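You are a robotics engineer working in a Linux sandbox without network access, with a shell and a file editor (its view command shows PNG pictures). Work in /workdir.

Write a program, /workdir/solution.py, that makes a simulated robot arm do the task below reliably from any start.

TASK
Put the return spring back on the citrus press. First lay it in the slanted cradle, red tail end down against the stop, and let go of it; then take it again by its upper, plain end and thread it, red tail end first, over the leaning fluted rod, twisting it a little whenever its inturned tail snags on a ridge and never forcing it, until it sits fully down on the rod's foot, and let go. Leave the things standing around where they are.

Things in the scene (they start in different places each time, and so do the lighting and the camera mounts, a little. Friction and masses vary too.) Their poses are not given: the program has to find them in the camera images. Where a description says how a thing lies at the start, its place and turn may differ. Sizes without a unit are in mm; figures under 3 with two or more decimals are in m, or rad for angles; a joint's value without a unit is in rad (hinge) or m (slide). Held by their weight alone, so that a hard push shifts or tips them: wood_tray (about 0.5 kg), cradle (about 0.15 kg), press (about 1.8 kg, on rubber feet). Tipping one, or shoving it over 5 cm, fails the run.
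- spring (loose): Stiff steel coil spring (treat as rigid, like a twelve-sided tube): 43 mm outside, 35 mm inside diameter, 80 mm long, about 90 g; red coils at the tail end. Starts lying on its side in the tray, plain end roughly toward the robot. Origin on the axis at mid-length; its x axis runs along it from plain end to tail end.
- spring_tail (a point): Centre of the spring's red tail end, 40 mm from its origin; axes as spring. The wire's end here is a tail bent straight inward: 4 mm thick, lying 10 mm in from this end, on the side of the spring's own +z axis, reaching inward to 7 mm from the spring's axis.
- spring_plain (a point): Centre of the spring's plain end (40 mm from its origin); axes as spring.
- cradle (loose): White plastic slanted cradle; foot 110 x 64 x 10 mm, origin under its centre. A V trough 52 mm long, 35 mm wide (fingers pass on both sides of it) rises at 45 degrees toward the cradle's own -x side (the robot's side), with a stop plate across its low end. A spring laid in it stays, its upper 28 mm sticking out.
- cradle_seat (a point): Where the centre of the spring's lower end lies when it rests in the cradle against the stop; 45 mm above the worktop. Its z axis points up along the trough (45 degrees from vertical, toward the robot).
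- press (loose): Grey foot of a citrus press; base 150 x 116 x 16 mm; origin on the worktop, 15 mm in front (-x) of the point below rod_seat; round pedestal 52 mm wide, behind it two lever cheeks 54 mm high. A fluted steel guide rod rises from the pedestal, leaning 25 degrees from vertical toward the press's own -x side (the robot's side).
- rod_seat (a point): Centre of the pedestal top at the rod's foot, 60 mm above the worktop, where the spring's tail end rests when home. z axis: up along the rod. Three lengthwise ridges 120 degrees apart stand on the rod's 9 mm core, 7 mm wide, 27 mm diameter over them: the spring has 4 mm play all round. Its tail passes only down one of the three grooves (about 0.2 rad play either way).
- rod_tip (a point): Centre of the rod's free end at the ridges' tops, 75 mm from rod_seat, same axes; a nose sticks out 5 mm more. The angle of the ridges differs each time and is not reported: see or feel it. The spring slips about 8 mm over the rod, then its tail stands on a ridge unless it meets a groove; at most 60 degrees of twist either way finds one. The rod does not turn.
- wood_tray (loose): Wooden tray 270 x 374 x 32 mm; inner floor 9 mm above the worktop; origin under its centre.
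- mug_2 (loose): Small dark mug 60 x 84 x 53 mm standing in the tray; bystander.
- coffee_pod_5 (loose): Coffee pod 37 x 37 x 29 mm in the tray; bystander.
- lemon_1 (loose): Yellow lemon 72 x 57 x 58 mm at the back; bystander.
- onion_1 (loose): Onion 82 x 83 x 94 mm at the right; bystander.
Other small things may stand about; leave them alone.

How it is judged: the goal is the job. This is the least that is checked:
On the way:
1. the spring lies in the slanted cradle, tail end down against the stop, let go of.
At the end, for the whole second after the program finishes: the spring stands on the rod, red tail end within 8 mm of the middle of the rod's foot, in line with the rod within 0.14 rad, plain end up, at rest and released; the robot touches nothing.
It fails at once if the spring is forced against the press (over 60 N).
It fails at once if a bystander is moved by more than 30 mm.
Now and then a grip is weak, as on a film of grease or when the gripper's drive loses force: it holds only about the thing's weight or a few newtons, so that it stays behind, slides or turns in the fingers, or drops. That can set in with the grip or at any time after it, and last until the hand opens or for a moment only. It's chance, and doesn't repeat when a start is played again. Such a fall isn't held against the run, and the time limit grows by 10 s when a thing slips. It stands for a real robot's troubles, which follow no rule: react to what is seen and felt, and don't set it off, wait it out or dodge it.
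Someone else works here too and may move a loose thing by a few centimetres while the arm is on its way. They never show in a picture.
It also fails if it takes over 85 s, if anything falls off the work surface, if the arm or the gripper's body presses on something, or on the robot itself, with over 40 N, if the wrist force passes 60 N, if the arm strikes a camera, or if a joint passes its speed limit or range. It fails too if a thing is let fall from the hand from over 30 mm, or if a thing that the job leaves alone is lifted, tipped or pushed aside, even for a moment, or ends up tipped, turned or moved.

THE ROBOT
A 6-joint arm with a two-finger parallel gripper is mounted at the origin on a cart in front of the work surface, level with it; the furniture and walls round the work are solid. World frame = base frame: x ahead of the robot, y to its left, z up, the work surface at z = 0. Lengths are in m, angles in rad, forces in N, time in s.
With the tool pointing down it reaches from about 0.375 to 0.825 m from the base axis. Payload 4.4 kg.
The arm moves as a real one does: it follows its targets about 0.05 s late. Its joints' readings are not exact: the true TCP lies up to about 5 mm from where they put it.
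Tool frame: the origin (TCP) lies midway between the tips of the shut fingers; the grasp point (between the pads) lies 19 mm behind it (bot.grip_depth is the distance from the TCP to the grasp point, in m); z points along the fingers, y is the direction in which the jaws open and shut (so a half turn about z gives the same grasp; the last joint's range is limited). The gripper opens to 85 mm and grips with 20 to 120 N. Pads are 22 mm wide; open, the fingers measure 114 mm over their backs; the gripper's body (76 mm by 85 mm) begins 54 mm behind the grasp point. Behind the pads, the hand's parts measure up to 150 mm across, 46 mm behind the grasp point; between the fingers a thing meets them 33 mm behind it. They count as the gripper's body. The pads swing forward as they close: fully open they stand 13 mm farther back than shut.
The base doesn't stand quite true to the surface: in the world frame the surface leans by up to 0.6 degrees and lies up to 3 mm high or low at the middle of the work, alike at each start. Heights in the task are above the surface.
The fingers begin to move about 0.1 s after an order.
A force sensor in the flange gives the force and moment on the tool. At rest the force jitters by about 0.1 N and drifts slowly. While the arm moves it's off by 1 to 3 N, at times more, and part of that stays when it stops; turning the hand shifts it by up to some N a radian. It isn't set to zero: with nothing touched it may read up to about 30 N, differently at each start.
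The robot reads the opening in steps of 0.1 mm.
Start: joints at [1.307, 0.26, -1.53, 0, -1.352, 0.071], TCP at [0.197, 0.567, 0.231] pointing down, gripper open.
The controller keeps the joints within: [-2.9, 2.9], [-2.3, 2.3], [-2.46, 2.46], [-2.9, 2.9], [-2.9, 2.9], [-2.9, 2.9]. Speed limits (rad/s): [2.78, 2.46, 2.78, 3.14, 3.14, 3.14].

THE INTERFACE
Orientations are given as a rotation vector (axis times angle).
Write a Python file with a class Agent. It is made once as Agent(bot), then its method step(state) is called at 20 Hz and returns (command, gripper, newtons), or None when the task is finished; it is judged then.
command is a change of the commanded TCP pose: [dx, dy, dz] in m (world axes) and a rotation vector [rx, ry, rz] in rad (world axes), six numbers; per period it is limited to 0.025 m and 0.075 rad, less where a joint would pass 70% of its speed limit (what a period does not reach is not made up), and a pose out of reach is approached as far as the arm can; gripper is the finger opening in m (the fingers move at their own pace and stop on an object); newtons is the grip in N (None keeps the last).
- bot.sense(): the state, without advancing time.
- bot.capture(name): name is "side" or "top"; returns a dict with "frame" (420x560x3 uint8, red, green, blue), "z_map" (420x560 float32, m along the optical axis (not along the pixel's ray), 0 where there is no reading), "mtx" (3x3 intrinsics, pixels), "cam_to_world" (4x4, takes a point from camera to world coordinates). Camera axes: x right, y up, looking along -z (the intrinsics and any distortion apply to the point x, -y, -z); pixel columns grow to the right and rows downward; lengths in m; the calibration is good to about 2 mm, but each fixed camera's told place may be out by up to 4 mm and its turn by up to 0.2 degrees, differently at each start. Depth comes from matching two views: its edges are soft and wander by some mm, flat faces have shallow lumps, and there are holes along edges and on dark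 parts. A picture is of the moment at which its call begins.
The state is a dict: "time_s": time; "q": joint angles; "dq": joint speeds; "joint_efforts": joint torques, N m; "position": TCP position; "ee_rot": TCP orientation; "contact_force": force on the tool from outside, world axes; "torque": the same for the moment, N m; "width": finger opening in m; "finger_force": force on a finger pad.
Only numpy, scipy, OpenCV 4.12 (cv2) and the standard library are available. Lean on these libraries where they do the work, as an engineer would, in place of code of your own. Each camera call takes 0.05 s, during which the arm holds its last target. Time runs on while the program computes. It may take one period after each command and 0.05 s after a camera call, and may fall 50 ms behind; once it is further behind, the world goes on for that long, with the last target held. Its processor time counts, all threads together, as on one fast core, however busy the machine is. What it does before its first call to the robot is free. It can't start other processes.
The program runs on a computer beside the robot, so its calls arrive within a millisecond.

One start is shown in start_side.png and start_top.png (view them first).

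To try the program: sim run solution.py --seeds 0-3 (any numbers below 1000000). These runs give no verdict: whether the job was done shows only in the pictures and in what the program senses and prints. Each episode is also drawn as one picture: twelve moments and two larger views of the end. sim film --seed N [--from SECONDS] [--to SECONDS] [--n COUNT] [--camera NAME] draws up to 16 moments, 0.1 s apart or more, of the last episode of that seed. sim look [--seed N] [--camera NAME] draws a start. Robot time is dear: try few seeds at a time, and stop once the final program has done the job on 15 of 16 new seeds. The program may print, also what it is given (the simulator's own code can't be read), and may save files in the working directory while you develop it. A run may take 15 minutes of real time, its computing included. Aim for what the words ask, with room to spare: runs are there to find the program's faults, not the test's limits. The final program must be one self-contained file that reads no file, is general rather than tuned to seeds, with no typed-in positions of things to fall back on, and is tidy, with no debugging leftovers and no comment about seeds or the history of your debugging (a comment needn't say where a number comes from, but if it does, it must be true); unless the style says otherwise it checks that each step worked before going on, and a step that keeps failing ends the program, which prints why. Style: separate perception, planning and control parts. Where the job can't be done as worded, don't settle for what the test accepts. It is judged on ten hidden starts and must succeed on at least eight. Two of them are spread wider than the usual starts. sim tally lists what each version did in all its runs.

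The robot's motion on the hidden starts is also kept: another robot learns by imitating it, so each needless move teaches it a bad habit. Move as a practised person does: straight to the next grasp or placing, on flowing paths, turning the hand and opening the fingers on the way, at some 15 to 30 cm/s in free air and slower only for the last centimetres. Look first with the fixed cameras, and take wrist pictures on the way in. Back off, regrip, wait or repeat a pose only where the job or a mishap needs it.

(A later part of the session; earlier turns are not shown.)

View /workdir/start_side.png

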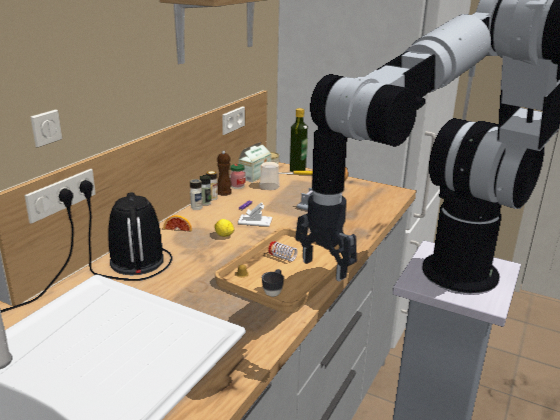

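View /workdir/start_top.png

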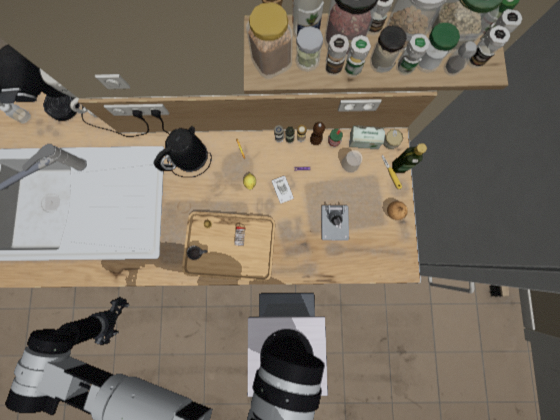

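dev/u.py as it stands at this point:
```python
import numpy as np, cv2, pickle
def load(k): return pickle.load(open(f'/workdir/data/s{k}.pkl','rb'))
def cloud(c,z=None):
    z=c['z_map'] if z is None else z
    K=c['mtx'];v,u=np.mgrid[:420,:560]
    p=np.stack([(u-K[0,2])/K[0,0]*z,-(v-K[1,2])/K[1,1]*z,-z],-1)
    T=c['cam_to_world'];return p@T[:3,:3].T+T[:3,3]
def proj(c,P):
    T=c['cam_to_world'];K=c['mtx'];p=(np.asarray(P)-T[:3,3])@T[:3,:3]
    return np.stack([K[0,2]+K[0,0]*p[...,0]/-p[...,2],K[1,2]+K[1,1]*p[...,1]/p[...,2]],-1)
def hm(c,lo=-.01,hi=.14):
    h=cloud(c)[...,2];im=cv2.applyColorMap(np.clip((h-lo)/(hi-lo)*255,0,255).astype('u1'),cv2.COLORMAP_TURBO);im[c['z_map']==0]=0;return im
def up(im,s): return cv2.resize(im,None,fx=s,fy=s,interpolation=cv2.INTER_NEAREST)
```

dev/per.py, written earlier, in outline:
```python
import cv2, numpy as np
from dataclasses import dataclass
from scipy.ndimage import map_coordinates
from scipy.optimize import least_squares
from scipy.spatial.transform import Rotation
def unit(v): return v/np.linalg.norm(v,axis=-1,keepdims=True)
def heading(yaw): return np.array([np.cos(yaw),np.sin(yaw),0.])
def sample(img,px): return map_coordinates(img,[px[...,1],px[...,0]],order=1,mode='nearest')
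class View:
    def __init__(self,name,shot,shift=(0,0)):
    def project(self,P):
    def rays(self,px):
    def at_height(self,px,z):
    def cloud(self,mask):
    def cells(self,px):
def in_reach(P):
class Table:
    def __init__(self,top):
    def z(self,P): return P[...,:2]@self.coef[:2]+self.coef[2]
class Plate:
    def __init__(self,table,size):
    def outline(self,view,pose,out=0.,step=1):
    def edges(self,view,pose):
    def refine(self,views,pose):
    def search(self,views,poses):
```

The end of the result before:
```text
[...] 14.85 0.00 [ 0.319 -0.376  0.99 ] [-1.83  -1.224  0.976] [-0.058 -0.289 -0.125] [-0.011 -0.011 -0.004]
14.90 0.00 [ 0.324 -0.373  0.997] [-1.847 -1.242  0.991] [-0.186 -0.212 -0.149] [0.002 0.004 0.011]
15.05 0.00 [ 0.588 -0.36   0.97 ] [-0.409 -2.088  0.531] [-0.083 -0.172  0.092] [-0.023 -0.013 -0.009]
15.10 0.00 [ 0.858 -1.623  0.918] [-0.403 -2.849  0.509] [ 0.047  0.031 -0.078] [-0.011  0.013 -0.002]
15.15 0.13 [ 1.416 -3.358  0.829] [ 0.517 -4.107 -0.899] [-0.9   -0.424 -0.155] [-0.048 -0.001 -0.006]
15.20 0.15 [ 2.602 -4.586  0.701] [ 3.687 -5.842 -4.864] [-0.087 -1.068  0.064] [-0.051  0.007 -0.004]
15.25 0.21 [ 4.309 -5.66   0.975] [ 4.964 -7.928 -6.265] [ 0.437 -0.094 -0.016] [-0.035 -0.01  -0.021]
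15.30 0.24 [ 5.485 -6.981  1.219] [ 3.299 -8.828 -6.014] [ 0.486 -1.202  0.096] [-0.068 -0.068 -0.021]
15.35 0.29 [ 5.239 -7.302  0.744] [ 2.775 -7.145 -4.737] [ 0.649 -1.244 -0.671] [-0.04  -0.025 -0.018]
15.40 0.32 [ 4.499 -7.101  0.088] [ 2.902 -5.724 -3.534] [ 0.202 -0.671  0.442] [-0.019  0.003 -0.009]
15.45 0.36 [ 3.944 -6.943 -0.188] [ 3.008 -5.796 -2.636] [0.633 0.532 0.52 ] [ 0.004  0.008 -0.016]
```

```bash
cd /workdir/dev; cat > t2.py <<'E'
from u import *
from per import *
np.set_printoptions(precision=2,suppress=True,linewidth=160)
log,caps=pickle.load(open('../data/kin.pkl','rb'))
ims=[]
for t,s,sh in [(load(0)['top'][0],load(0)['side'][0],(.68,-.97)),(load(1)['top'][0],load(1)['side'][0],(.29,-.82)),(caps[5][1],caps[1][2],(1.07,2.31))]:
    top=View('top',t);side=View('side',s,sh);T=Table(top);p=Plate(T,(.11,.064,.01));x,sc=p.find(top);x,r,E=p.refine([top],x)
    Rz=Rotation.from_euler('z',x[2]).as_matrix();o=np.r_[x[:2],T.z(x)]
    seat=np.array([.02,0,.045]);u=np.array([-.707,0,.707]);dn=np.array([-.707,0,-.707]);y=np.array([0,1,0])
    L=[[seat+u*a+dn*.013+y*b for a in(0,.052)] for b in(-.0175,.0175)]+[[seat+u*a+dn*.03 for a in(0,.052)],[seat+y*.0175,seat-y*.0175]]
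    row=[]
    for v,c in((side,s),(top,t)):
        S=12;u0,v0=v.project(o+[0,0,.03]).astype(int)-22
        im=cv2.resize(c['frame'][v0:v0+44,u0:u0+44,::-1],None,fx=S,fy=S,interpolation=cv2.INTER_CUBIC)
        for l in L:
            q=((v.project(np.array(l)@Rz.T+o)-[u0,v0]+.5)*S).astype(int);cv2.line(im,tuple(q[0]),tuple(q[1]),(0,0,255),1)
        row.append(im)
    ims.append(np.vstack(row))
cv2.imwrite('../a.png',np.hstack(ims))
ims=[]
for k in range(8):
  d=load(k);row=[]
  for n in('top','side'):
    v=View(n,d[n][0]);f=np.mean([c['frame'] for c in d[n]],0).astype('u1')
    m=(v.red>60)&(v.warmth>.3)&(v.height<.07);vv,uu=np.nonzero(m);P=v.at_height(np.c_[uu,vv],.03);ok=(P[:,0]<.72)&(P[:,1]>0.05);c=np.median(P[ok],0)-[.035,0,0]
    u0,v0=v.project(c).astype(int)-19
    row.append(cv2.resize(f[v0:v0+38,u0:u0+38,::-1],None,fx=10,fy=10,interpolation=cv2.INTER_LANCZOS4))
  ims.append(np.hstack(row))
cv2.imwrite('../b.png',np.vstack([np.hstack(ims[i:i+2]) for i in range(0,8,2)]))
E
python3 -W ignore t2.py
```

View /workdir/a.png

View /workdir/b.png

```text
Traceback (most recent call last):
  File "/workdir/dev/t2.py", line 27, in <module>
    row.append(cv2.resize(f[v0:v0+38,u0:u0+38,::-1],None,fx=10,fy=10,interpolation=cv2.INTER_LANCZOS4))
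               ~~~~~~~~~~^^^^^^^^^^^^^^^^^^^^^^^^^^^^^^^^^^^^^^^^^^^^^^^^^^^^^^^^^^^^^^^^^^^^^^^^^^^^^
cv2.error: OpenCV(4.12.0) /io/opencv/modules/imgproc/src/resize.cpp:4208: error: (-215:Assertion failed) !ssize.empty() in function 'resize'
```

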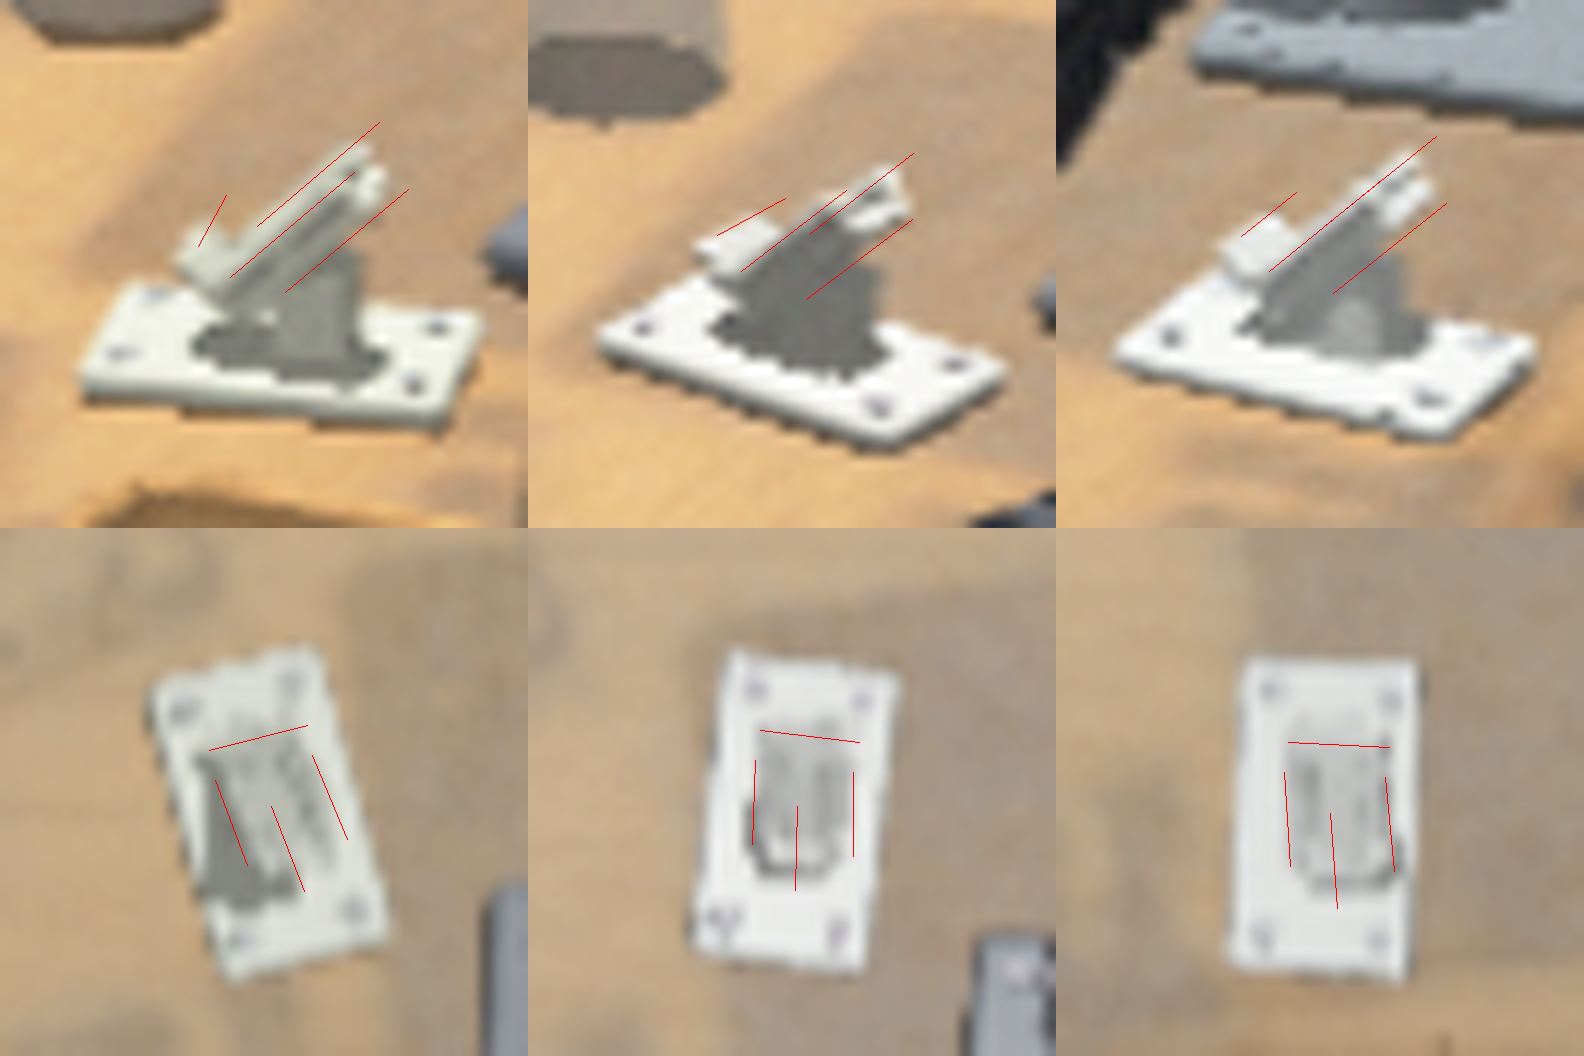

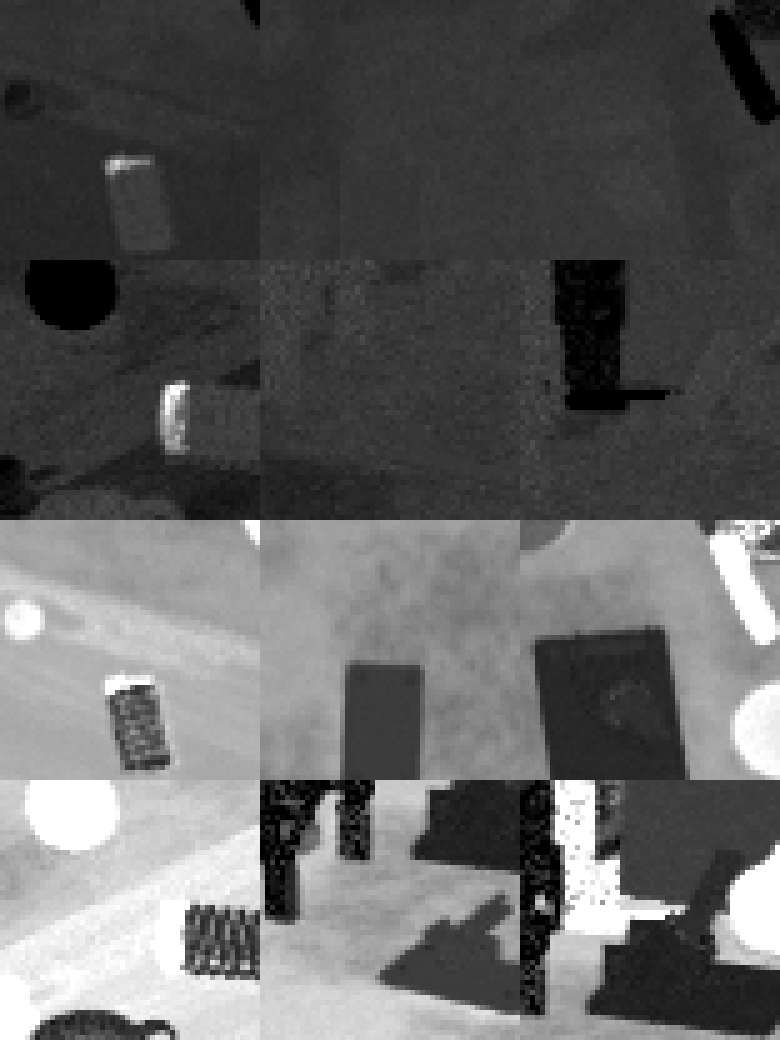

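```bash
cd /workdir; mkdir -p dev/src; cat > dev/src/a_head.py <<'E'
"""Put the return spring back on the citrus press.

The spring is picked up across its middle, laid in the slanted cradle, taken again by its
plain end and threaded over the fluted rod, twisting until its tail finds a groove.

Parts: perception (what is where), planning (grasps and paths), control (moving and feeling)
and the job, which strings them together. Things are placed in the top camera's frame; the
offset between that frame and the arm's own is learnt by watching the spring in the hand.
"""
from dataclasses import dataclass

import cv2
import numpy as np
from scipy.ndimage import map_coordinates
from scipy.optimize import approx_fprime, least_squares
from scipy.spatial.transform import Rotation

cv2.setNumThreads(1)

PERIOD = 0.05
UP = np.array([0.0, 0.0, 1.0])

SPRING_LENGTH = 0.080
SPRING_RADIUS = 0.0215
WIRE = 0.004
RING_INSET = 0.005                # middle of the red coils, in from the tail end
TRAY_FLOOR = 0.009
ROD_LENGTH = 0.075


class Failure(Exception):
    """The job cannot go on."""


class Mishap(Exception):
    """A step went wrong in a way that may be put right."""


def unit(v):
    return v / np.linalg.norm(v, axis=-1, keepdims=True)


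def turn(axis, angle):
    return Rotation.from_rotvec(np.multiply(axis, angle)).as_matrix()


def direction(yaw, dip=0.0):
    """Unit vector with the given heading, pointing `dip` below the horizontal."""
    return np.array([np.cos(yaw) * np.cos(dip), np.sin(yaw) * np.cos(dip), -np.sin(dip)])


def across(v, axis):
    """The part of v that is square to the unit vector `axis`."""
    return v - (v @ axis) * axis


@dataclass
class Spring:
    """A pose of the spring; its roll does not matter."""
    tail: np.ndarray              # centre of the red end
    axis: np.ndarray              # from the plain end to the tail end

    def point(self, inset):
        return self.tail - inset * self.axis

    @property
    def ring(self):
        return self.point(RING_INSET)

    @property
    def middle(self):
        return self.point(SPRING_LENGTH / 2)

    def frame(self):
        """Columns: the axis, a level direction across it, and the upper side."""
        side = unit(np.cross(UP, self.axis) + [0, 1e-9, 0])
        return np.column_stack([self.axis, side, np.cross(self.axis, side)])

    def shifted(self, offset):
        return Spring(self.tail + offset, self.axis)


E
cat > dev/src/b_per.py <<'E'
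# ======================================================================================
# Perception
# ======================================================================================

def sample(image, px):
    return map_coordinates(image, [px[..., 1], px[..., 0]], order=1, mode="nearest")


def grow(mask, pixels):
    return cv2.dilate(mask.astype(np.uint8), np.ones((2 * pixels + 1,) * 2, np.uint8)) > 0


def in_reach(points):
    x, y = points[..., 0], points[..., 1]
    return (x > 0.3) & (np.hypot(x, y) < 0.92) & (np.abs(y) < 0.65)


class View:
    """One picture, with its geometry and colour features that shadows hardly change."""

    def __init__(self, name, shot):
        self.name = name
        self.eye = shot["cam_to_world"][:3, 3]
        self.rot = shot["cam_to_world"][:3, :3] * [1, -1, -1]
        self.focal = np.diag(shot["mtx"])[:2]
        self.centre = shot["mtx"][:2, 2]
        self.shift = np.zeros(2)  # pixels; brings this camera into line with the top one
        self.depth = shot["z_map"]

        rows, cols = self.depth.shape
        u = ((np.arange(cols) - self.centre[0]) / self.focal[0]).astype(np.float32)
        v = ((np.arange(rows) - self.centre[1]) / self.focal[1]).astype(np.float32)
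        k = self.rot[2].astype(np.float32)
        height = np.float32(self.eye[2]) + self.depth * (k[0] * u + k[1] * v[:, None] + k[2])
        self.height = np.where(self.depth > 0, height, np.float32(-1))

        glare = np.percentile(shot["frame"][::5, ::5].reshape(-1, 3), 1.5, axis=0)
        r, g, b = (np.maximum(c.astype(np.float32) - float(black), 0)
                   for c, black in zip(cv2.split(shot["frame"]), glare))
        self.light = r + g + b + 1
        self.warmth = (r - b) / (self.light + 15)             # wood high, grey and white nil
        self.red = np.clip(np.minimum(r - 2 * g + b, 2 * (r - b)), 0, None)
        worktop = np.abs(self.height[::3, ::3]) < 0.012
        self.wood = np.percentile(self.warmth[::3, ::3][worktop], 60)
        self.lit = np.median(self.light[::3, ::3][worktop])
        self.dark = self.light < 0.17 * self.lit
        self.hidden = grow(self.dark | (self.height > 0.17), 1)   # the arm may be in front

    def project(self, points):
        p = (points - self.eye) @ self.rot
        return p[..., :2] / p[..., 2:] * self.focal + self.centre + self.shift

    def rays(self, px):
        xy = (px - self.centre - self.shift) / self.focal
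        return np.concatenate([xy, np.ones_like(xy[..., :1])], -1) @ self.rot.T

    def at_height(self, px, z):
        d = self.rays(px)
        return self.eye + d * ((z - self.eye[2]) / d[..., 2])[..., None]

    def cloud(self, mask):
        v, u = np.nonzero(mask & (self.depth > 0))
        return self.eye + self.rays(np.c_[u, v]) * self.depth[v, u, None]

    def cells(self, px):
        px = np.rint(px).astype(int)
        rows, cols = self.depth.shape
        return np.clip(px[..., 1], 0, rows - 1), np.clip(px[..., 0], 0, cols - 1)


class Worktop:
    """The work surface as a plane, and a map of how high things stand on it."""
    CELL = 0.006
    CORNER = np.array([0.2, -0.75])
    SHAPE = (135, 250)

    def __init__(self, top):
        points = top.cloud((np.abs(top.height) < 0.02) & (top.warmth > 0.5 * top.wood))
        points = points[in_reach(points)][::3]
        terms = np.c_[points[:, :2], np.ones(len(points))]
        keep = np.ones(len(points), bool)
        for tolerance in (0.008, 0.006, 0.005, 0.005, 0.005, 0.005):
            self.plane = np.linalg.lstsq(terms[keep], points[keep, 2], rcond=None)[0]
            keep = np.abs(terms @ self.plane - points[:, 2]) < tolerance
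        self.middle = points.mean(0)
        self.lean = turn([self.plane[1], -self.plane[0], 0], 1.0)
        self.relief = np.zeros(self.SHAPE, np.float32)
        self.survey(top)

    def z(self, points):
        return points[..., :2] @ self.plane[:2] + self.plane[2]

    def cells(self, points):
        index = np.rint((points[..., :2] - self.CORNER) / self.CELL).astype(int)
        return tuple(np.clip(index[..., k], 0, self.SHAPE[k] - 1) for k in (0, 1))

    def survey(self, top):
        """Renew the map wherever the arm does not hide the worktop."""
        _, labels = cv2.connectedComponents(grow(top.hidden, 1).astype(np.uint8))
        arm = np.isin(labels, np.unique(labels[top.height > 0.6]))
        rough = np.abs(top.height - cv2.medianBlur(top.height, 3)) > 0.02
        points = top.cloud(~grow(arm, 2) & ~rough & (top.height > -0.03))
        cells = self.cells(points)
        self.relief[cells] = 0
        np.maximum.at(self.relief, cells, (points[:, 2] - self.z(points)).astype(np.float32))

    def floor_near(self, point):
        """Height of what a thing at `point` lies on: the worktop or the tray's floor."""
        i, j = self.cells(point)
        patch = self.relief[max(i - 10, 0):i + 11, max(j - 10, 0):j + 11]
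        in_tray = np.percentile(patch, 25) > TRAY_FLOOR / 2
        return self.z(point) + (TRAY_FLOOR if in_tray else 0.0)


class Fixture:
    """A pale or grey thing on an oblong foot, placed by that foot's outline on the wood.

    Its pose is (x, y, yaw). It has a seat for the spring's tail end, leaning toward its -x.
    """

    def __init__(self, name, size, rounding, seat, lean, reach):
        self.name, self.size, self.rounding = name, size, rounding
        self.local_seat, self.seat_lean, self.reach = np.array(seat), lean, reach
        self.worktop = self.pose = None
        points, normals = [], []
        for normal, half, length in ((1, size[0] / 2, size[1]), (1j, size[1] / 2, size[0])):
            run = np.arange(0, length - 0.0139, 0.004)
            for n in (normal, -normal):
                points.append(n * (half + 1j * (run - run.mean())))
                normals.append(np.full(len(run), n, complex))
        self.points, self.normals = np.concatenate(points), np.concatenate(normals)

    def seated(self):
        """The spring's pose when it rests on the seat."""
        rot = self.worktop.lean @ turn(UP, self.pose[2])
        origin = np.r_[self.pose[:2], self.worktop.z(self.pose)]
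        return Spring(origin + rot @ self.local_seat, rot @ direction(0, np.pi / 2 - self.seat_lean))

    def outline(self, view, pose, offset=0j, every=1):
        """Pixels of the foot's silhouette; `offset` is outward + 1j * along the edge."""
        pose = np.asarray(pose)
        spin = np.exp(1j * pose[..., 2:])
        normal = self.normals[::every] * spin
        p = pose[..., :1] + 1j * pose[..., 1:2] + self.points[::every] * spin + offset * normal
        toward = ((view.eye[0] + 1j * view.eye[1] - p) * normal.conj()).real
        slope = np.arctan2(toward, view.eye[2])
        r = self.rounding
        p = p - normal * r * (1 - np.cos(slope))
        z = np.where(toward > 0, r, self.size[2] - r) - r * np.sin(slope)
        points = np.stack([p.real, p.imag, z], -1)
        points[..., 2] += self.worktop.z(points)
        return view.project(points)

    def edges(self, view, pose):
        """Where the outline is really seen: (which points, their pixels, their normals)."""
        px = self.outline(view, pose)
        normal = unit(self.outline(view, pose, 0.001j) - px)[:, ::-1] * [1, -1]
        normal *= np.sign(((self.outline(view, pose, 0.001) - px) * normal).sum(1))[:, None]
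        steps = np.linspace(-2.5, 2.5, 11)
        line = px[:, None] + steps[:, None] * normal[:, None]
        warmth, light = sample(view.warmth, line), sample(view.light, line)
        inner, outer = warmth[:, :2].mean(1), warmth[:, -2:].mean(1)
        found = (~view.hidden[view.cells(line)].any(1) & (inner < 0.3 * view.wood)
                 & (outer > 0.5 * view.wood) & (outer < 2 * view.wood))
        share = np.clip((outer[:, None] - warmth) / np.maximum(outer - inner, 1e-3)[:, None], 0, 1)
        foot = share / light[:, :2].mean(1)[:, None]
        cover = foot / (foot + (1 - share) / light[:, -2:].mean(1)[:, None])
        px = px + (np.trapezoid(cover, steps, axis=1) + steps[0])[:, None] * normal
        return found, px[found], normal[found]

    def misfit(self, view, pose, edges):
        found, px, normal = edges
        return ((self.outline(view, pose)[found] - px) * normal).sum(1)

    def agreement(self, view, poses, slip=0.0):
        """For each pose, how much of the outline is confirmed less how much is refuted."""
        cool = np.where(view.hidden, np.nan, view.warmth < 0.4 * view.wood)
        inner = cool[view.cells(self.outline(view, poses, -0.007, 4) + slip)]
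        outer = cool[view.cells(self.outline(view, poses, 0.007, 4) + slip)]
        return np.nan_to_num(inner * (2 - outer) - 1).mean(-1)

    def refine(self, views, pose):
        """Fit the pose to the edges; the old pose holds only what they leave open."""
        start, slack = pose, np.array([0.003, 0.003, 0.03])
        for _ in range(3):
            seen = [(view, self.edges(view, pose)) for view in views]
            pose = least_squares(
                lambda p: np.concatenate([self.misfit(v, p, e) for v, e in seen]
                                         + [0.3 * (p - start) / slack]),
                pose, loss="soft_l1", f_scale=0.4, x_scale=slack, max_nfev=3).x
        return pose

    def find(self, worktop, top):
        self.worktop = worktop
        cool = (top.warmth < 0.4 * top.wood) & (top.height < 0.16)
        core = (cv2.blur(cool.astype(np.float32), (11, 11)) > 0.8) & (top.height > 0.02)
        v, u = np.nonzero(core[::2, ::2])
        centres = top.at_height(2 * np.c_[u, v], self.size[2])
        centres = centres[in_reach(centres), :2]
        yaws = np.arange(-1.2, 1.21, 0.1)
        poses = np.c_[np.repeat(centres, len(yaws), 0), np.tile(yaws, len(centres))]
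        scores = self.agreement(top, poses)
        if not len(scores) or scores.max() < 0.6:
            raise Failure(f"the {self.name} is not to be seen")
        self.pose = self.refine([top], poses[scores.argmax()])

    def follow(self, views):
        """Find the fixture again if it has been moved; says whether it has."""
        def score(poses):
            return sum(self.agreement(view, poses) for view in views)

        here = score(self.pose)
        if here < 0.8 * len(views):
            reach = np.arange(-0.07, 0.0701, 0.007)
            grid = np.stack(np.meshgrid(reach, reach, [0.0]), -1).reshape(-1, 3)
            best = self.pose + grid[score(self.pose + grid).argmax()]
            near = np.arange(-0.008, 0.0081, 0.004)
            grid = np.stack(np.meshgrid(near, near, np.arange(-0.3, 0.31, 0.075)), -1).reshape(-1, 3)
            scores = score(best + grid)
            if scores.max() > max(here + 0.2, 0.35):
                self.pose = self.refine(views, best + grid[scores.argmax()])
                return True
        pose = self.refine(views, self.pose)
        moved = np.linalg.norm((pose - self.pose) * [1, 1, 0.05]) > 0.003
        from_above = any(v.name == "top" and self.edges(v, pose)[0].mean() > 0.7 for v in views)
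        if moved or from_above:
            self.pose = pose
        return moved

    def side_shift(self, side, reach):
        """The shift that lays the outline on the side picture, or None if too little shows."""
        given = side.shift
        steps = np.arange(-reach, reach + 0.1)
        slips = np.stack(np.meshgrid(steps, steps), -1).reshape(-1, 1, 2)
        scores = self.agreement(side, self.pose, slips)
        side.shift = given + slips[scores >= scores.max() - 0.02].mean((0, 1))
        for _ in range(3):
            edges = self.edges(side, self.pose)
            normal, miss = edges[2], self.misfit(side, self.pose, edges)
            if len(miss) < 0.4 * len(self.points) or np.linalg.eigvalsh(normal.T @ normal)[0] < 2:
                side.shift = given
                return None
            side.shift = side.shift + least_squares(lambda d: miss + normal @ d, [0, 0], loss="soft_l1",
                                                    f_scale=0.3, max_nfev=5).x
        shift, side.shift = side.shift, given
        return shift


@dataclass
class Sighting:
    """The spring as one camera saw it, in pixels before the view's shift."""
    view: View
    ring: np.ndarray
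    slant: float                  # direction from the ring to the plain end; nan if not measured
    match: float

    def misfit(self, spring):
        """In standard deviations."""
        ring, plain = self.view.project(np.array([spring.ring, spring.point(SPRING_LENGTH)]))
        miss = (ring - self.ring) / 0.35
        if np.isnan(self.slant):
            return miss
        return np.r_[miss, (plain - self.ring) @ [-np.sin(self.slant), np.cos(self.slant)] / 0.5]


class SpringModel:
    """Draws the coil as a camera would see it and lays that drawing on the picture."""
    HALF = 36                     # pixels from the ring to the drawing's border
    ZOOM = 4
    TURNS = np.linspace(0, 9, 9 * 14 + 1)
    INSET = np.interp(TURNS, [0, 1, 8, 9], [0.002, 0.006, 0.074, 0.078])
    RED_TURNS = 1.5

    def draw(self, view, spring):
        """Cover by red and by plain wire, averaged over the unknown roll, centred on the ring."""
        frame, centre = spring.frame(), view.project(spring.ring)
        size = 2 * self.HALF + 1
        width = round(self.ZOOM * WIRE * view.focal[0] / np.linalg.norm(spring.ring - view.eye))
        cover = np.zeros((size, size, 3), np.float32)
        rolls = (0, 0.25, 0.5, 0.75)
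        for roll in rolls:
            angle = 2 * np.pi * (self.TURNS + roll)
            radius = SPRING_RADIUS - WIRE / 2
            wire = spring.tail + np.c_[-self.INSET, radius * np.cos(angle), radius * np.sin(angle)] @ frame.T
            px = (view.project(wire) - centre + self.HALF + 0.5) * self.ZOOM - 0.5
            px = np.rint(16 * px).astype(int).tolist()
            canvas = np.zeros((size * self.ZOOM, size * self.ZOOM, 3), np.uint8)
            for i in np.argsort(-np.linalg.norm(wire[1:] - view.eye, axis=1)):
                colour = (255, 0, 0) if self.TURNS[i] < self.RED_TURNS else (0, 255, 0)
                cv2.line(canvas, px[i], px[i + 1], colour, max(width - 1, 1), cv2.LINE_8, 4)
            cover += cv2.resize(canvas, (size, size), interpolation=cv2.INTER_AREA)
        cover = cv2.GaussianBlur(cover / (255 * len(rolls)), (0, 0), 0.55)
        return cover[..., 0], cover[..., 1]

    def blocked(self, view, spring):
        """Pixels in which something may stand between the camera and the red coils."""
        distance = (spring.ring - view.eye) @ view.rot[:, 2]
        nearer = (view.depth > 0) & (view.depth < distance - 0.09)
        return (view.dark | (grow(nearer, 3) & (view.depth < distance - 0.09))) & (view.red < 25)

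    def in_view(self, view, spring):
        """Whether the red coils would show if the spring were there."""
        angle = np.linspace(0, 2 * np.pi, 16, endpoint=False)
        rim = spring.ring + SPRING_RADIUS * np.c_[np.cos(angle), np.sin(angle)] @ spring.frame()[:, 1:].T
        return self.blocked(view, spring)[view.cells(view.project(rim))].mean() < 0.15

    def sight(self, view, spring, reach, on_wood=False):
        """Look for the spring within `reach` pixels of where it should be.

        On wood the plain coils stand out too and give its direction.
        """
        red, plain = self.draw(view, spring)
        if red.max() < 0.2:
            return None
        red = np.minimum(red / (0.7 * red.max()), 1)
        expected = view.project(spring.ring)
        start = np.rint(expected)
        core = red[self.HALF - 11:self.HALF + 12, self.HALF - 11:self.HALF + 12]
        window = cv2.getRectSubPix(view.red, (2 * (reach + 11) + 1,) * 2, start.tolist())
        _, likeness, _, corner = cv2.minMaxLoc(
            cv2.matchTemplate(np.clip(window - 12, 0, 70), core - core.mean(), cv2.TM_CCORR))
        start = start + corner - reach

        near = grow(red > 0.15, 2)
        v, u = np.nonzero(grow(red + plain > 0.15, 3) if on_wood else near)
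        offsets, near = np.c_[u, v] - self.HALF, near[v, u]
        cells = view.cells(start + offsets)
        peak = np.sort(view.red[cells][near])[-4:].mean()
        if peak < 0.07 * view.lit:
            return None
        seen_red = np.clip((view.red[cells] / peak - 0.08) / 0.62, 0, 1)
        clear = ~self.blocked(view, spring)[cells]
        if clear[red[v, u] > 0.3].mean() < 0.75:
            return None
        if on_wood:
            plain = cv2.GaussianBlur(plain, (0, 0), 0.7)
            body = clear & ~near & ~grow(view.dark, 1)[cells]
            ground = np.percentile(view.warmth[cells][body], 80) if body.any() else view.wood
            seen_plain = np.clip(1 - view.warmth[cells] / max(ground, 0.5 * view.wood), 0, 1)

        def residual(x):
            swing = x[2] if on_wood else 0.0
            c, s = np.cos(swing), np.sin(swing)
            px = (offsets - x[:2]) @ [[c, -s], [s, c]] + self.HALF
            miss = (sample(red, px) - seen_red)[near & clear]
            return np.r_[miss, (sample(plain, px) - seen_plain)[body]] if on_wood else miss

        scale = [1, 1, 0.08] if on_wood else [1, 1]
        fit = least_squares(residual, np.zeros(len(scale)), x_scale=scale, max_nfev=10,
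                            jac=lambda x: approx_fprime(x, residual, 0.1 * np.array(scale)))
        drawn = (red[v, u][near & clear] ** 2).sum() + ((plain[v, u][body] ** 2).sum() if on_wood else 0)
        match = 1 - 2 * fit.cost / drawn
        if match < 0.45:
            return None
        along = view.project(spring.point(SPRING_LENGTH)) - expected
        measured = on_wood and plain[v, u][body].sum() > 0.25 * plain.sum()
        slant = np.arctan2(along[1], along[0]) + fit.x[2] if measured else np.nan
        return Sighting(view, start + fit.x[:2], slant, match)


class Scene:
    """What the cameras have told about the worktop, the cradle, the press and the spring."""

    def __init__(self, top):
        self.worktop = Worktop(top)
        self.cradle = Fixture("cradle", (0.110, 0.064, 0.010), 0.002, (0.028, 0, 0.045), np.radians(45), 0.055)
        self.press = Fixture("press", (0.149, 0.115, 0.016), 0.005, (0.015, 0, 0.060), np.radians(25), 0.080)
        for fixture in (self.cradle, self.press):
            fixture.find(self.worktop, top)
        self.model = SpringModel()
        self.shifts = {}          # the side camera's shift as measured at each fixture

    def shift_at(self, fixture):
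        return self.shifts.get(fixture, next(iter(self.shifts.values()), np.zeros(2)))

    def track(self, fixture, views):
        """Bring a fixture's pose up to date and line the side camera up on it."""
        top = [view for view in views if view.name == "top"]
        side = [view for view in views if view.name == "side"]
        for view in side:
            view.shift = self.shift_at(fixture)
        moved = bool(top) and fixture.follow(top)
        if top and fixture.edges(top[0], fixture.pose)[0].mean() > 0.6:
            for view in side:
                shift = fixture.side_shift(view, 2 if self.shifts else 5)
                if shift is not None:
                    view.shift = self.shifts[fixture] = shift
        elif side and self.shifts:
            moved |= fixture.follow(views)
        return moved

    def lying(self, ring, yaw):
        ring = np.r_[ring[:2], self.worktop.floor_near(ring - 0.035 * direction(yaw)) + SPRING_RADIUS]
        return Spring(ring + RING_INSET * direction(yaw), direction(yaw))

    def settle(self, views, spring, reach):
        """Refine the pose of a spring lying on wood: (spring, match), or None."""
        for reach in (reach, 2):
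            sightings = [self.model.sight(view, spring, reach, on_wood=True) for view in views]
            sightings = [s for s in sightings if s]
            if not sightings:
                return None
            start = np.r_[spring.ring[:2], np.arctan2(spring.axis[1], spring.axis[0])]
            z, slack = spring.ring[2], np.array([0.02, 0.02, 0.2])

            def posed(x):
                return Spring(np.r_[x[:2], z] + RING_INSET * direction(x[2]), direction(x[2]))

            x = least_squares(lambda x: np.concatenate([s.misfit(posed(x)) for s in sightings]
                                                       + [(x - start) / slack]),
                              start, x_scale=slack, max_nfev=5).x
            spring = self.lying(x, x[2])
            if np.abs((x - start) / slack).max() < 0.25:
                break
        return spring, max(s.match for s in sightings)

    def red_spots(self, view):
        """Centres of the red patches that are about as big as the spring's end."""
        red = (view.red > 0.05 * view.lit) & (view.red > 0.1 * view.light) & (view.height < 0.16)
        _, _, stats, centres = cv2.connectedComponentsWithStats(grow(red, 1).astype(np.uint8))
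        extent = stats[:, 2:4].max(1)
        centres = centres[(extent >= 6) & (extent <= 22)]
        return centres[in_reach(view.at_height(centres, 0.03))]

    def find_lying(self, view):
        """Search a whole picture for the spring lying on its side."""
        found = []
        yaws = np.arange(-np.pi, np.pi, np.pi / 18)
        body = np.add.outer(np.linspace(-0.068, -0.012, 10), 1j * np.linspace(-0.017, 0.017, 5)).ravel()
        body = np.outer(np.exp(1j * yaws), body)
        body = np.stack([body.real, body.imag, np.zeros(body.shape)], -1)
        grey = np.where(view.hidden, 0.2, np.clip(1 - view.warmth / view.wood, 0, 0.7))
        for spot in self.red_spots(view):
            ring = view.at_height(spot, 0.03)
            ring = view.at_height(spot, self.worktop.floor_near(ring) + SPRING_RADIUS)
            greyness = grey[view.cells(view.project(ring + body))].mean(1)
            peaks = np.flatnonzero((greyness >= np.roll(greyness, 1)) & (greyness > np.roll(greyness, -1))
                                   & (greyness > 0.3))
            for i in peaks[np.argsort(-greyness[peaks])][:2]:
                found.append(self.settle([view], self.lying(ring, yaws[i]), 3))
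        found = [f for f in found if f and f[1] > 0.6]
        return max(found, key=lambda f: f[1])[0] if found else None


class HandEye:
    """Kalman filter for the arm's offset in the cameras' frame and the spring's seat in the hand.

    State: offset (3), the spring's slide on the pads (tool x, z) and its swivel between them.
    """

    def __init__(self, worktop, grip_depth):
        self.pads = np.array([0, 0, -grip_depth])
        self.state = np.r_[0, 0, worktop.z(worktop.middle), 0, 0, 0]
        self.cov = np.diag(np.square([0.005, 0.005, 0.003, 0, 0, 0]))
        self.local = self.last = None

    @property
    def offset(self):
        return self.state[:3]

    def travel(self, position, rot):
        """The arm's error changes with its posture."""
        if self.last is not None:
            way = (np.linalg.norm(position - self.last[0]) / 0.3
                   + Rotation.from_matrix(rot @ self.last[1].T).magnitude() / 0.7)
            self.cov[:3, :3] += np.eye(3) * 0.001 ** 2 * (way + 0.1)
        self.last = position, rot

    def take(self, spring, position, rot, doubt):
        """The jaws have closed on a spring that was seen at `spring`, centring it between them."""
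        self.travel(position, rot)
        flat = np.array([1, 0, 1])
        axis = unit(rot.T @ spring.axis * flat)
        self.local = Spring(rot.T @ (spring.tail - position - self.offset) * flat, axis)
        spread = np.vstack([np.eye(3), -rot.T[[0, 2]], np.zeros(3)])
        self.cov = spread @ self.cov[:3, :3] @ spread.T + np.diag(np.square([0, 0, 0, doubt, doubt, 0.01]))
        self.state[3:] = 0

    def in_hand(self, state=None):
        state = self.state if state is None else state
        swivel = turn([0, 1, 0], state[5])
        return Spring(self.pads + swivel @ (self.local.tail - self.pads) + [state[3], 0, state[4]],
                      swivel @ self.local.axis)

    def held(self, position, rot, state=None):
        state = self.state if state is None else state
        local = self.in_hand(state)
        return Spring(position + state[:3] + rot @ local.tail, rot @ local.axis)

    def update(self, sightings, position, rot):
        """Take in sightings of the held spring; returns how far it has slipped, if it has."""
        def misfit(state):
            return np.concatenate([s.misfit(self.held(position, rot, state)) for s in sightings])

        self.travel(position, rot)
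        before, slipped = self.in_hand(), False
        miss, slope = misfit(self.state), approx_fprime(self.state, misfit, 1e-5)
        if miss @ np.linalg.solve(slope @ self.cov @ slope.T + np.eye(len(miss)), miss) > 25:
            self.cov[3:, 3:] += np.diag(np.square([0.005, 0.008, 0.3]))
            slipped = True
        prior = self.state
        for _ in range(3 if slipped else 1):
            miss, slope = misfit(self.state), approx_fprime(self.state, misfit, 1e-5)
            gain = self.cov @ slope.T @ np.linalg.inv(slope @ self.cov @ slope.T + np.eye(len(miss)))
            self.state = prior - gain @ (miss + slope @ (prior - self.state))
        self.cov = (np.eye(6) - gain @ slope) @ self.cov
        return np.linalg.norm(self.in_hand().tail - before.tail) if slipped else 0.0


E
cd dev; cat src/a_head.py src/b_per.py > P.py; cat > t3.py <<'E'
from u import *
from P import *
import time
np.set_printoptions(precision=2,suppress=True,linewidth=160)
log,caps=pickle.load(open('../data/kin.pkl','rb'))
sets=[(load(k)['top'][0],load(k)['side'][0]) for k in range(8)]+[(caps[5][1],caps[i][2]) for i in (1,2)]
ims=[]
for t,s in sets:
    t0=time.time();top=View('top',t);side=View('side',s);t1=time.time();S=Scene(top);t2=time.time()
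    sp=S.find_lying(top);t3=time.time()
    for f in(S.cradle,S.press):
        m=S.track(f,[top,side]);side.shift=S.shift_at(f)
        print('  ',f.name,f.pose*[1e3,1e3,1],m,S.shifts.get(f),*[np.array([np.median(f.misfit(v,f.pose,e)[np.isclose(f.normals[e[0]],k)]) for k in(1,-1,1j,-1j)]) for v in(top,side) for e in [f.edges(v,f.pose)]])
    t4=time.time();side.shift=S.shift_at(S.cradle)
    print(sp.tail*1e3,sp.axis,sp.tail[2]-S.worktop.z(sp.tail),np.diff([t0,t1,t2,t3,t4])*1e3,len(S.red_spots(top)))
    row=[]
    for v,c in((top,t),(side,s)):
        t0=time.time();g=S.model.sight(v,sp,6,True);t1=time.time();g2=S.model.sight(v,sp,6)
        print('     ',g and (g.misfit(sp)*.35,round(g.match,2)),g2 and (g2.misfit(sp)*.35,round(g2.match,2)),'%.1f'%((t1-t0)*1e3))
        r,p=S.model.draw(v,sp);ce=v.project(sp.ring) if not g else g.ring
        M=np.array([[1,0,-ce[0]+36],[0,1,-ce[1]+36]]);a=cv2.warpAffine(c['frame'][...,::-1],M,(73,73))
        b=(np.array([130,180,210])*(1-r-p)[...,None]+r[...,None]*[30,30,190]+p[...,None]*150).astype('u1')
        sl=np.s_[26:62,20:52] if v is top else np.s_[20:56,30:68]
        row+=[up(a[sl],6),up(b[sl],6)]
    ims.append(np.hstack(row))
cv2.imwrite('../a.png',np.vstack([np.hstack(ims[i:i+2]) for i in range(0,10,2)]))
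E
python3 -W ignore t3.py
```

View /workdir/a.png

```text
   cradle [618.65 -56.69   0.23] False [ 0.64 -0.86] [0.09 0.07 0.03 0.05] [0.39 0.37 0.17 0.61]
   press [ 512.9  -185.45   -0.09] False None [0.03 0.02 0.06 0.07] [0.1   nan 0.34  nan]
[505.57 167.26  33.81] [ 0.86  0.51 -0.  ] 0.030325591841347865 [ 12.71 131.52  16.48  18.24] 2
      (array([-0.09,  0.15, -0.03]), np.float32(0.78)) (array([ 0.03, -0.16]), np.float32(0.68)) 5.0
      (array([0.02, 0.83, 0.76]), np.float32(0.68)) (array([0.02, 0.86]), np.float32(0.75)) 5.1
   cradle [ 640.62 -129.82   -0.14] False [ 0.19 -0.79] [-0.07 -0.05 -0.07 -0.07] [0.16 0.2  0.11 0.38]
   press [ 514.9  -241.82   -0.13] False None [0.06 0.05 0.02 0.04] [0.   0.18 0.5  0.23]
[605.92 255.18  34.22] [ 0.98 -0.18 -0.  ] 0.030440656551146358 [ 5.72 87.4  22.71 18.24] 2
      (array([-0.01,  0.  , -0.03]), np.float32(0.76)) (array([-0.68, -0.56]), np.float32(0.68)) 5.9
      (array([ 0.08, -0.11,  0.11]), np.float32(0.82)) (array([ 0.08, -0.05]), np.float32(0.72)) 5.5
   cradle [ 518.69 -261.91   -0.22] False None [-0.04 -0.07 -0.02 -0.03] [nan nan nan nan]
   press [ 531.89 -102.48    0.19] False None [ 0.    0.   -0.04 -0.04] [-0.5    nan -1.55   nan]
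[639.4  251.33  37.06] [ 0.98 -0.22 -0.  ] 0.030326984641170188 [ 4.28 91.76  8.18 16.22] 1
      (array([-0.05, -0.09,  0.13]), np.float32(0.76)) (array([-0.13, -0.21]), np.float32(0.68)) 6.1
      (array([ 1.15, -3.14, -1.91]), np.float32(0.84)) (array([ 1.22, -3.03]), np.float32(0.74)) 5.6
   cradle [ 553.52 -121.56   -0.05] False None [-0.13 -0.14 -0.09 -0.1 ] [ nan  nan -1.6 -1. ]
   press [ 615.36 -364.54    0.1 ] False None [-0.09 -0.09  0.04  0.04] [-0.36   nan -1.37   nan]
[596.61 274.88  32.23] [ 0.97  0.23 -0.  ] 0.030313802664541718 [ 4.48 89.46 28.43 15.6 ] 2
      (array([ 0.47, -0.05,  0.1 ]), np.float32(0.83)) (array([ 0.69, -0.74]), np.float32(0.57)) 5.6
      (array([-1.14, -2.93, -2.06]), np.float32(0.84)) (array([-1.09, -2.72]), np.float32(0.75)) 5.1
   cradle [ 480.44 -168.86    0.09] False None [-0.11 -0.14 -0.08 -0.09] [nan nan nan nan]
   press [ 663.6  -151.63   -0.08] False [-0.59 -1.93] [0.18 0.09 0.06 0.06] [0.53 0.05 0.23 0.6 ]
[637.38 281.65  26.21] [ 0.94  0.34 -0.  ] 0.030279734670529426 [ 5.27 73.06 13.3  18.49] 2
      (array([-0.01, -0.  , -0.02]), np.float32(0.79)) (array([ 0.17, -0.77]), np.float32(0.56)) 5.6
      (array([-0.47,  0.08,  0.07]), np.float32(0.65)) (array([-0.5 ,  0.26]), np.float32(0.67)) 5.3
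   cradle [577.59 -31.86   0.  ] False [-0.85 -0.4 ] [-0.   -0.05 -0.04 -0.03] [-0.     nan  0.12  0.74]
   press [ 644.44 -230.91    0.14] False [-1.88 -0.9 ] [-0.05 -0.07  0.03  0.03] [0.24 0.06 0.14 0.93]
[543.5  247.42  27.95] [ 1.   -0.05 -0.  ] 0.030508597780685955 [ 4.31 75.67 21.66 21.19] 2
      (array([-0.16, -0.03, -0.13]), np.float32(0.77)) (array([-0.48, -0.61]), np.float32(0.65)) 5.3
      (array([0.03, 0.09, 0.42]), np.float32(0.81)) (array([-0.01,  0.13]), np.float32(0.72)) 5.4
   cradle [480.09 -70.99  -0.04] False None [-0.12 -0.11 -0.04 -0.01] [nan nan nan nan]
   press [ 596.29 -213.74    0.  ] False None [-0.04 -0.01  0.1   0.09] [0.5   nan 0.29  nan]
[485.96 193.17  32.08] [ 0.98 -0.19 -0.  ] 0.03030952893558333 [ 4.72 75.74  8.63 18.37] 1
      (array([-0.03, -0.  , -0.06]), np.float32(0.83)) (array([ 0.13, -0.08]), np.float32(0.6)) 5.6
      (array([-0.31,  0.43, -0.32]), np.float32(0.8)) (array([-0.6 ,  0.49]), np.float32(0.7)) 6.9
   cradle [ 490.23 -152.12    0.16] False None [-0.2  -0.13 -0.13 -0.1 ] [nan nan nan nan]
   press [528.3   -8.18   0.2 ] False None [-0.01  0.02 -0.07 -0.05] [-0.5    nan  0.77   nan]
[481.47 302.68  28.16] [ 0.81 -0.58 -0.  ] 0.030526183091252195 [ 5.73 82.14 15.67 16.33] 1
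      (array([-0.4 , -0.21, -0.03]), np.float32(0.78)) (array([-0.29, -0.22]), np.float32(0.67)) 4.7
      (array([1.1 , 1.02, 0.29]), np.float32(0.84)) (array([1.06, 0.93]), np.float32(0.7)) 6.0
   cradle [ 553.5  -121.53   -0.05] False [0.94 2.36] [-0.15 -0.14 -0.08 -0.07] [0.21 0.14 0.13 0.44]
   press [ 615.39 -364.55    0.1 ] False [0.51 1.87] [-0.08 -0.09  0.05  0.06] [ nan 0.   0.17 0.7 ]
[596.59 274.76  32.24] [ 0.97  0.23 -0.  ] 0.030335458208024267 [ 4.16 81.81 22.71 24.27] 2
      (array([-0.02,  0.  , -0.04]), np.float32(0.82)) (array([-0.07, -0.12]), np.float32(0.65)) 7.2
      (array([-0.19, -0.57, -0.5 ]), np.float32(0.84)) (array([-0.13, -0.39]), np.float32(0.76)) 8.3
   cradle [ 553.5  -121.53   -0.05] False [0.95 2.37] [-0.15 -0.14 -0.08 -0.07] [0.31 0.17 0.12 0.56]
   press [ 615.39 -364.55    0.1 ] False [0.58 1.87] [-0.08 -0.09  0.05  0.06] [ 0.17 -0.01  0.16  0.73]
[596.59 274.76  32.24] [ 0.97  0.23 -0.  ] 0.030335458208024267 [ 4.58 84.72 22.76 21.61] 2
      (array([-0.02,  0.  , -0.04]), np.float32(0.82)) (array([-0.07, -0.12]), np.float32(0.65)) 4.8
      (array([-0.18, -0.56, -0.5 ]), np.float32(0.84)) (array([-0.13, -0.38]), np.float32(0.75)) 5.7
```

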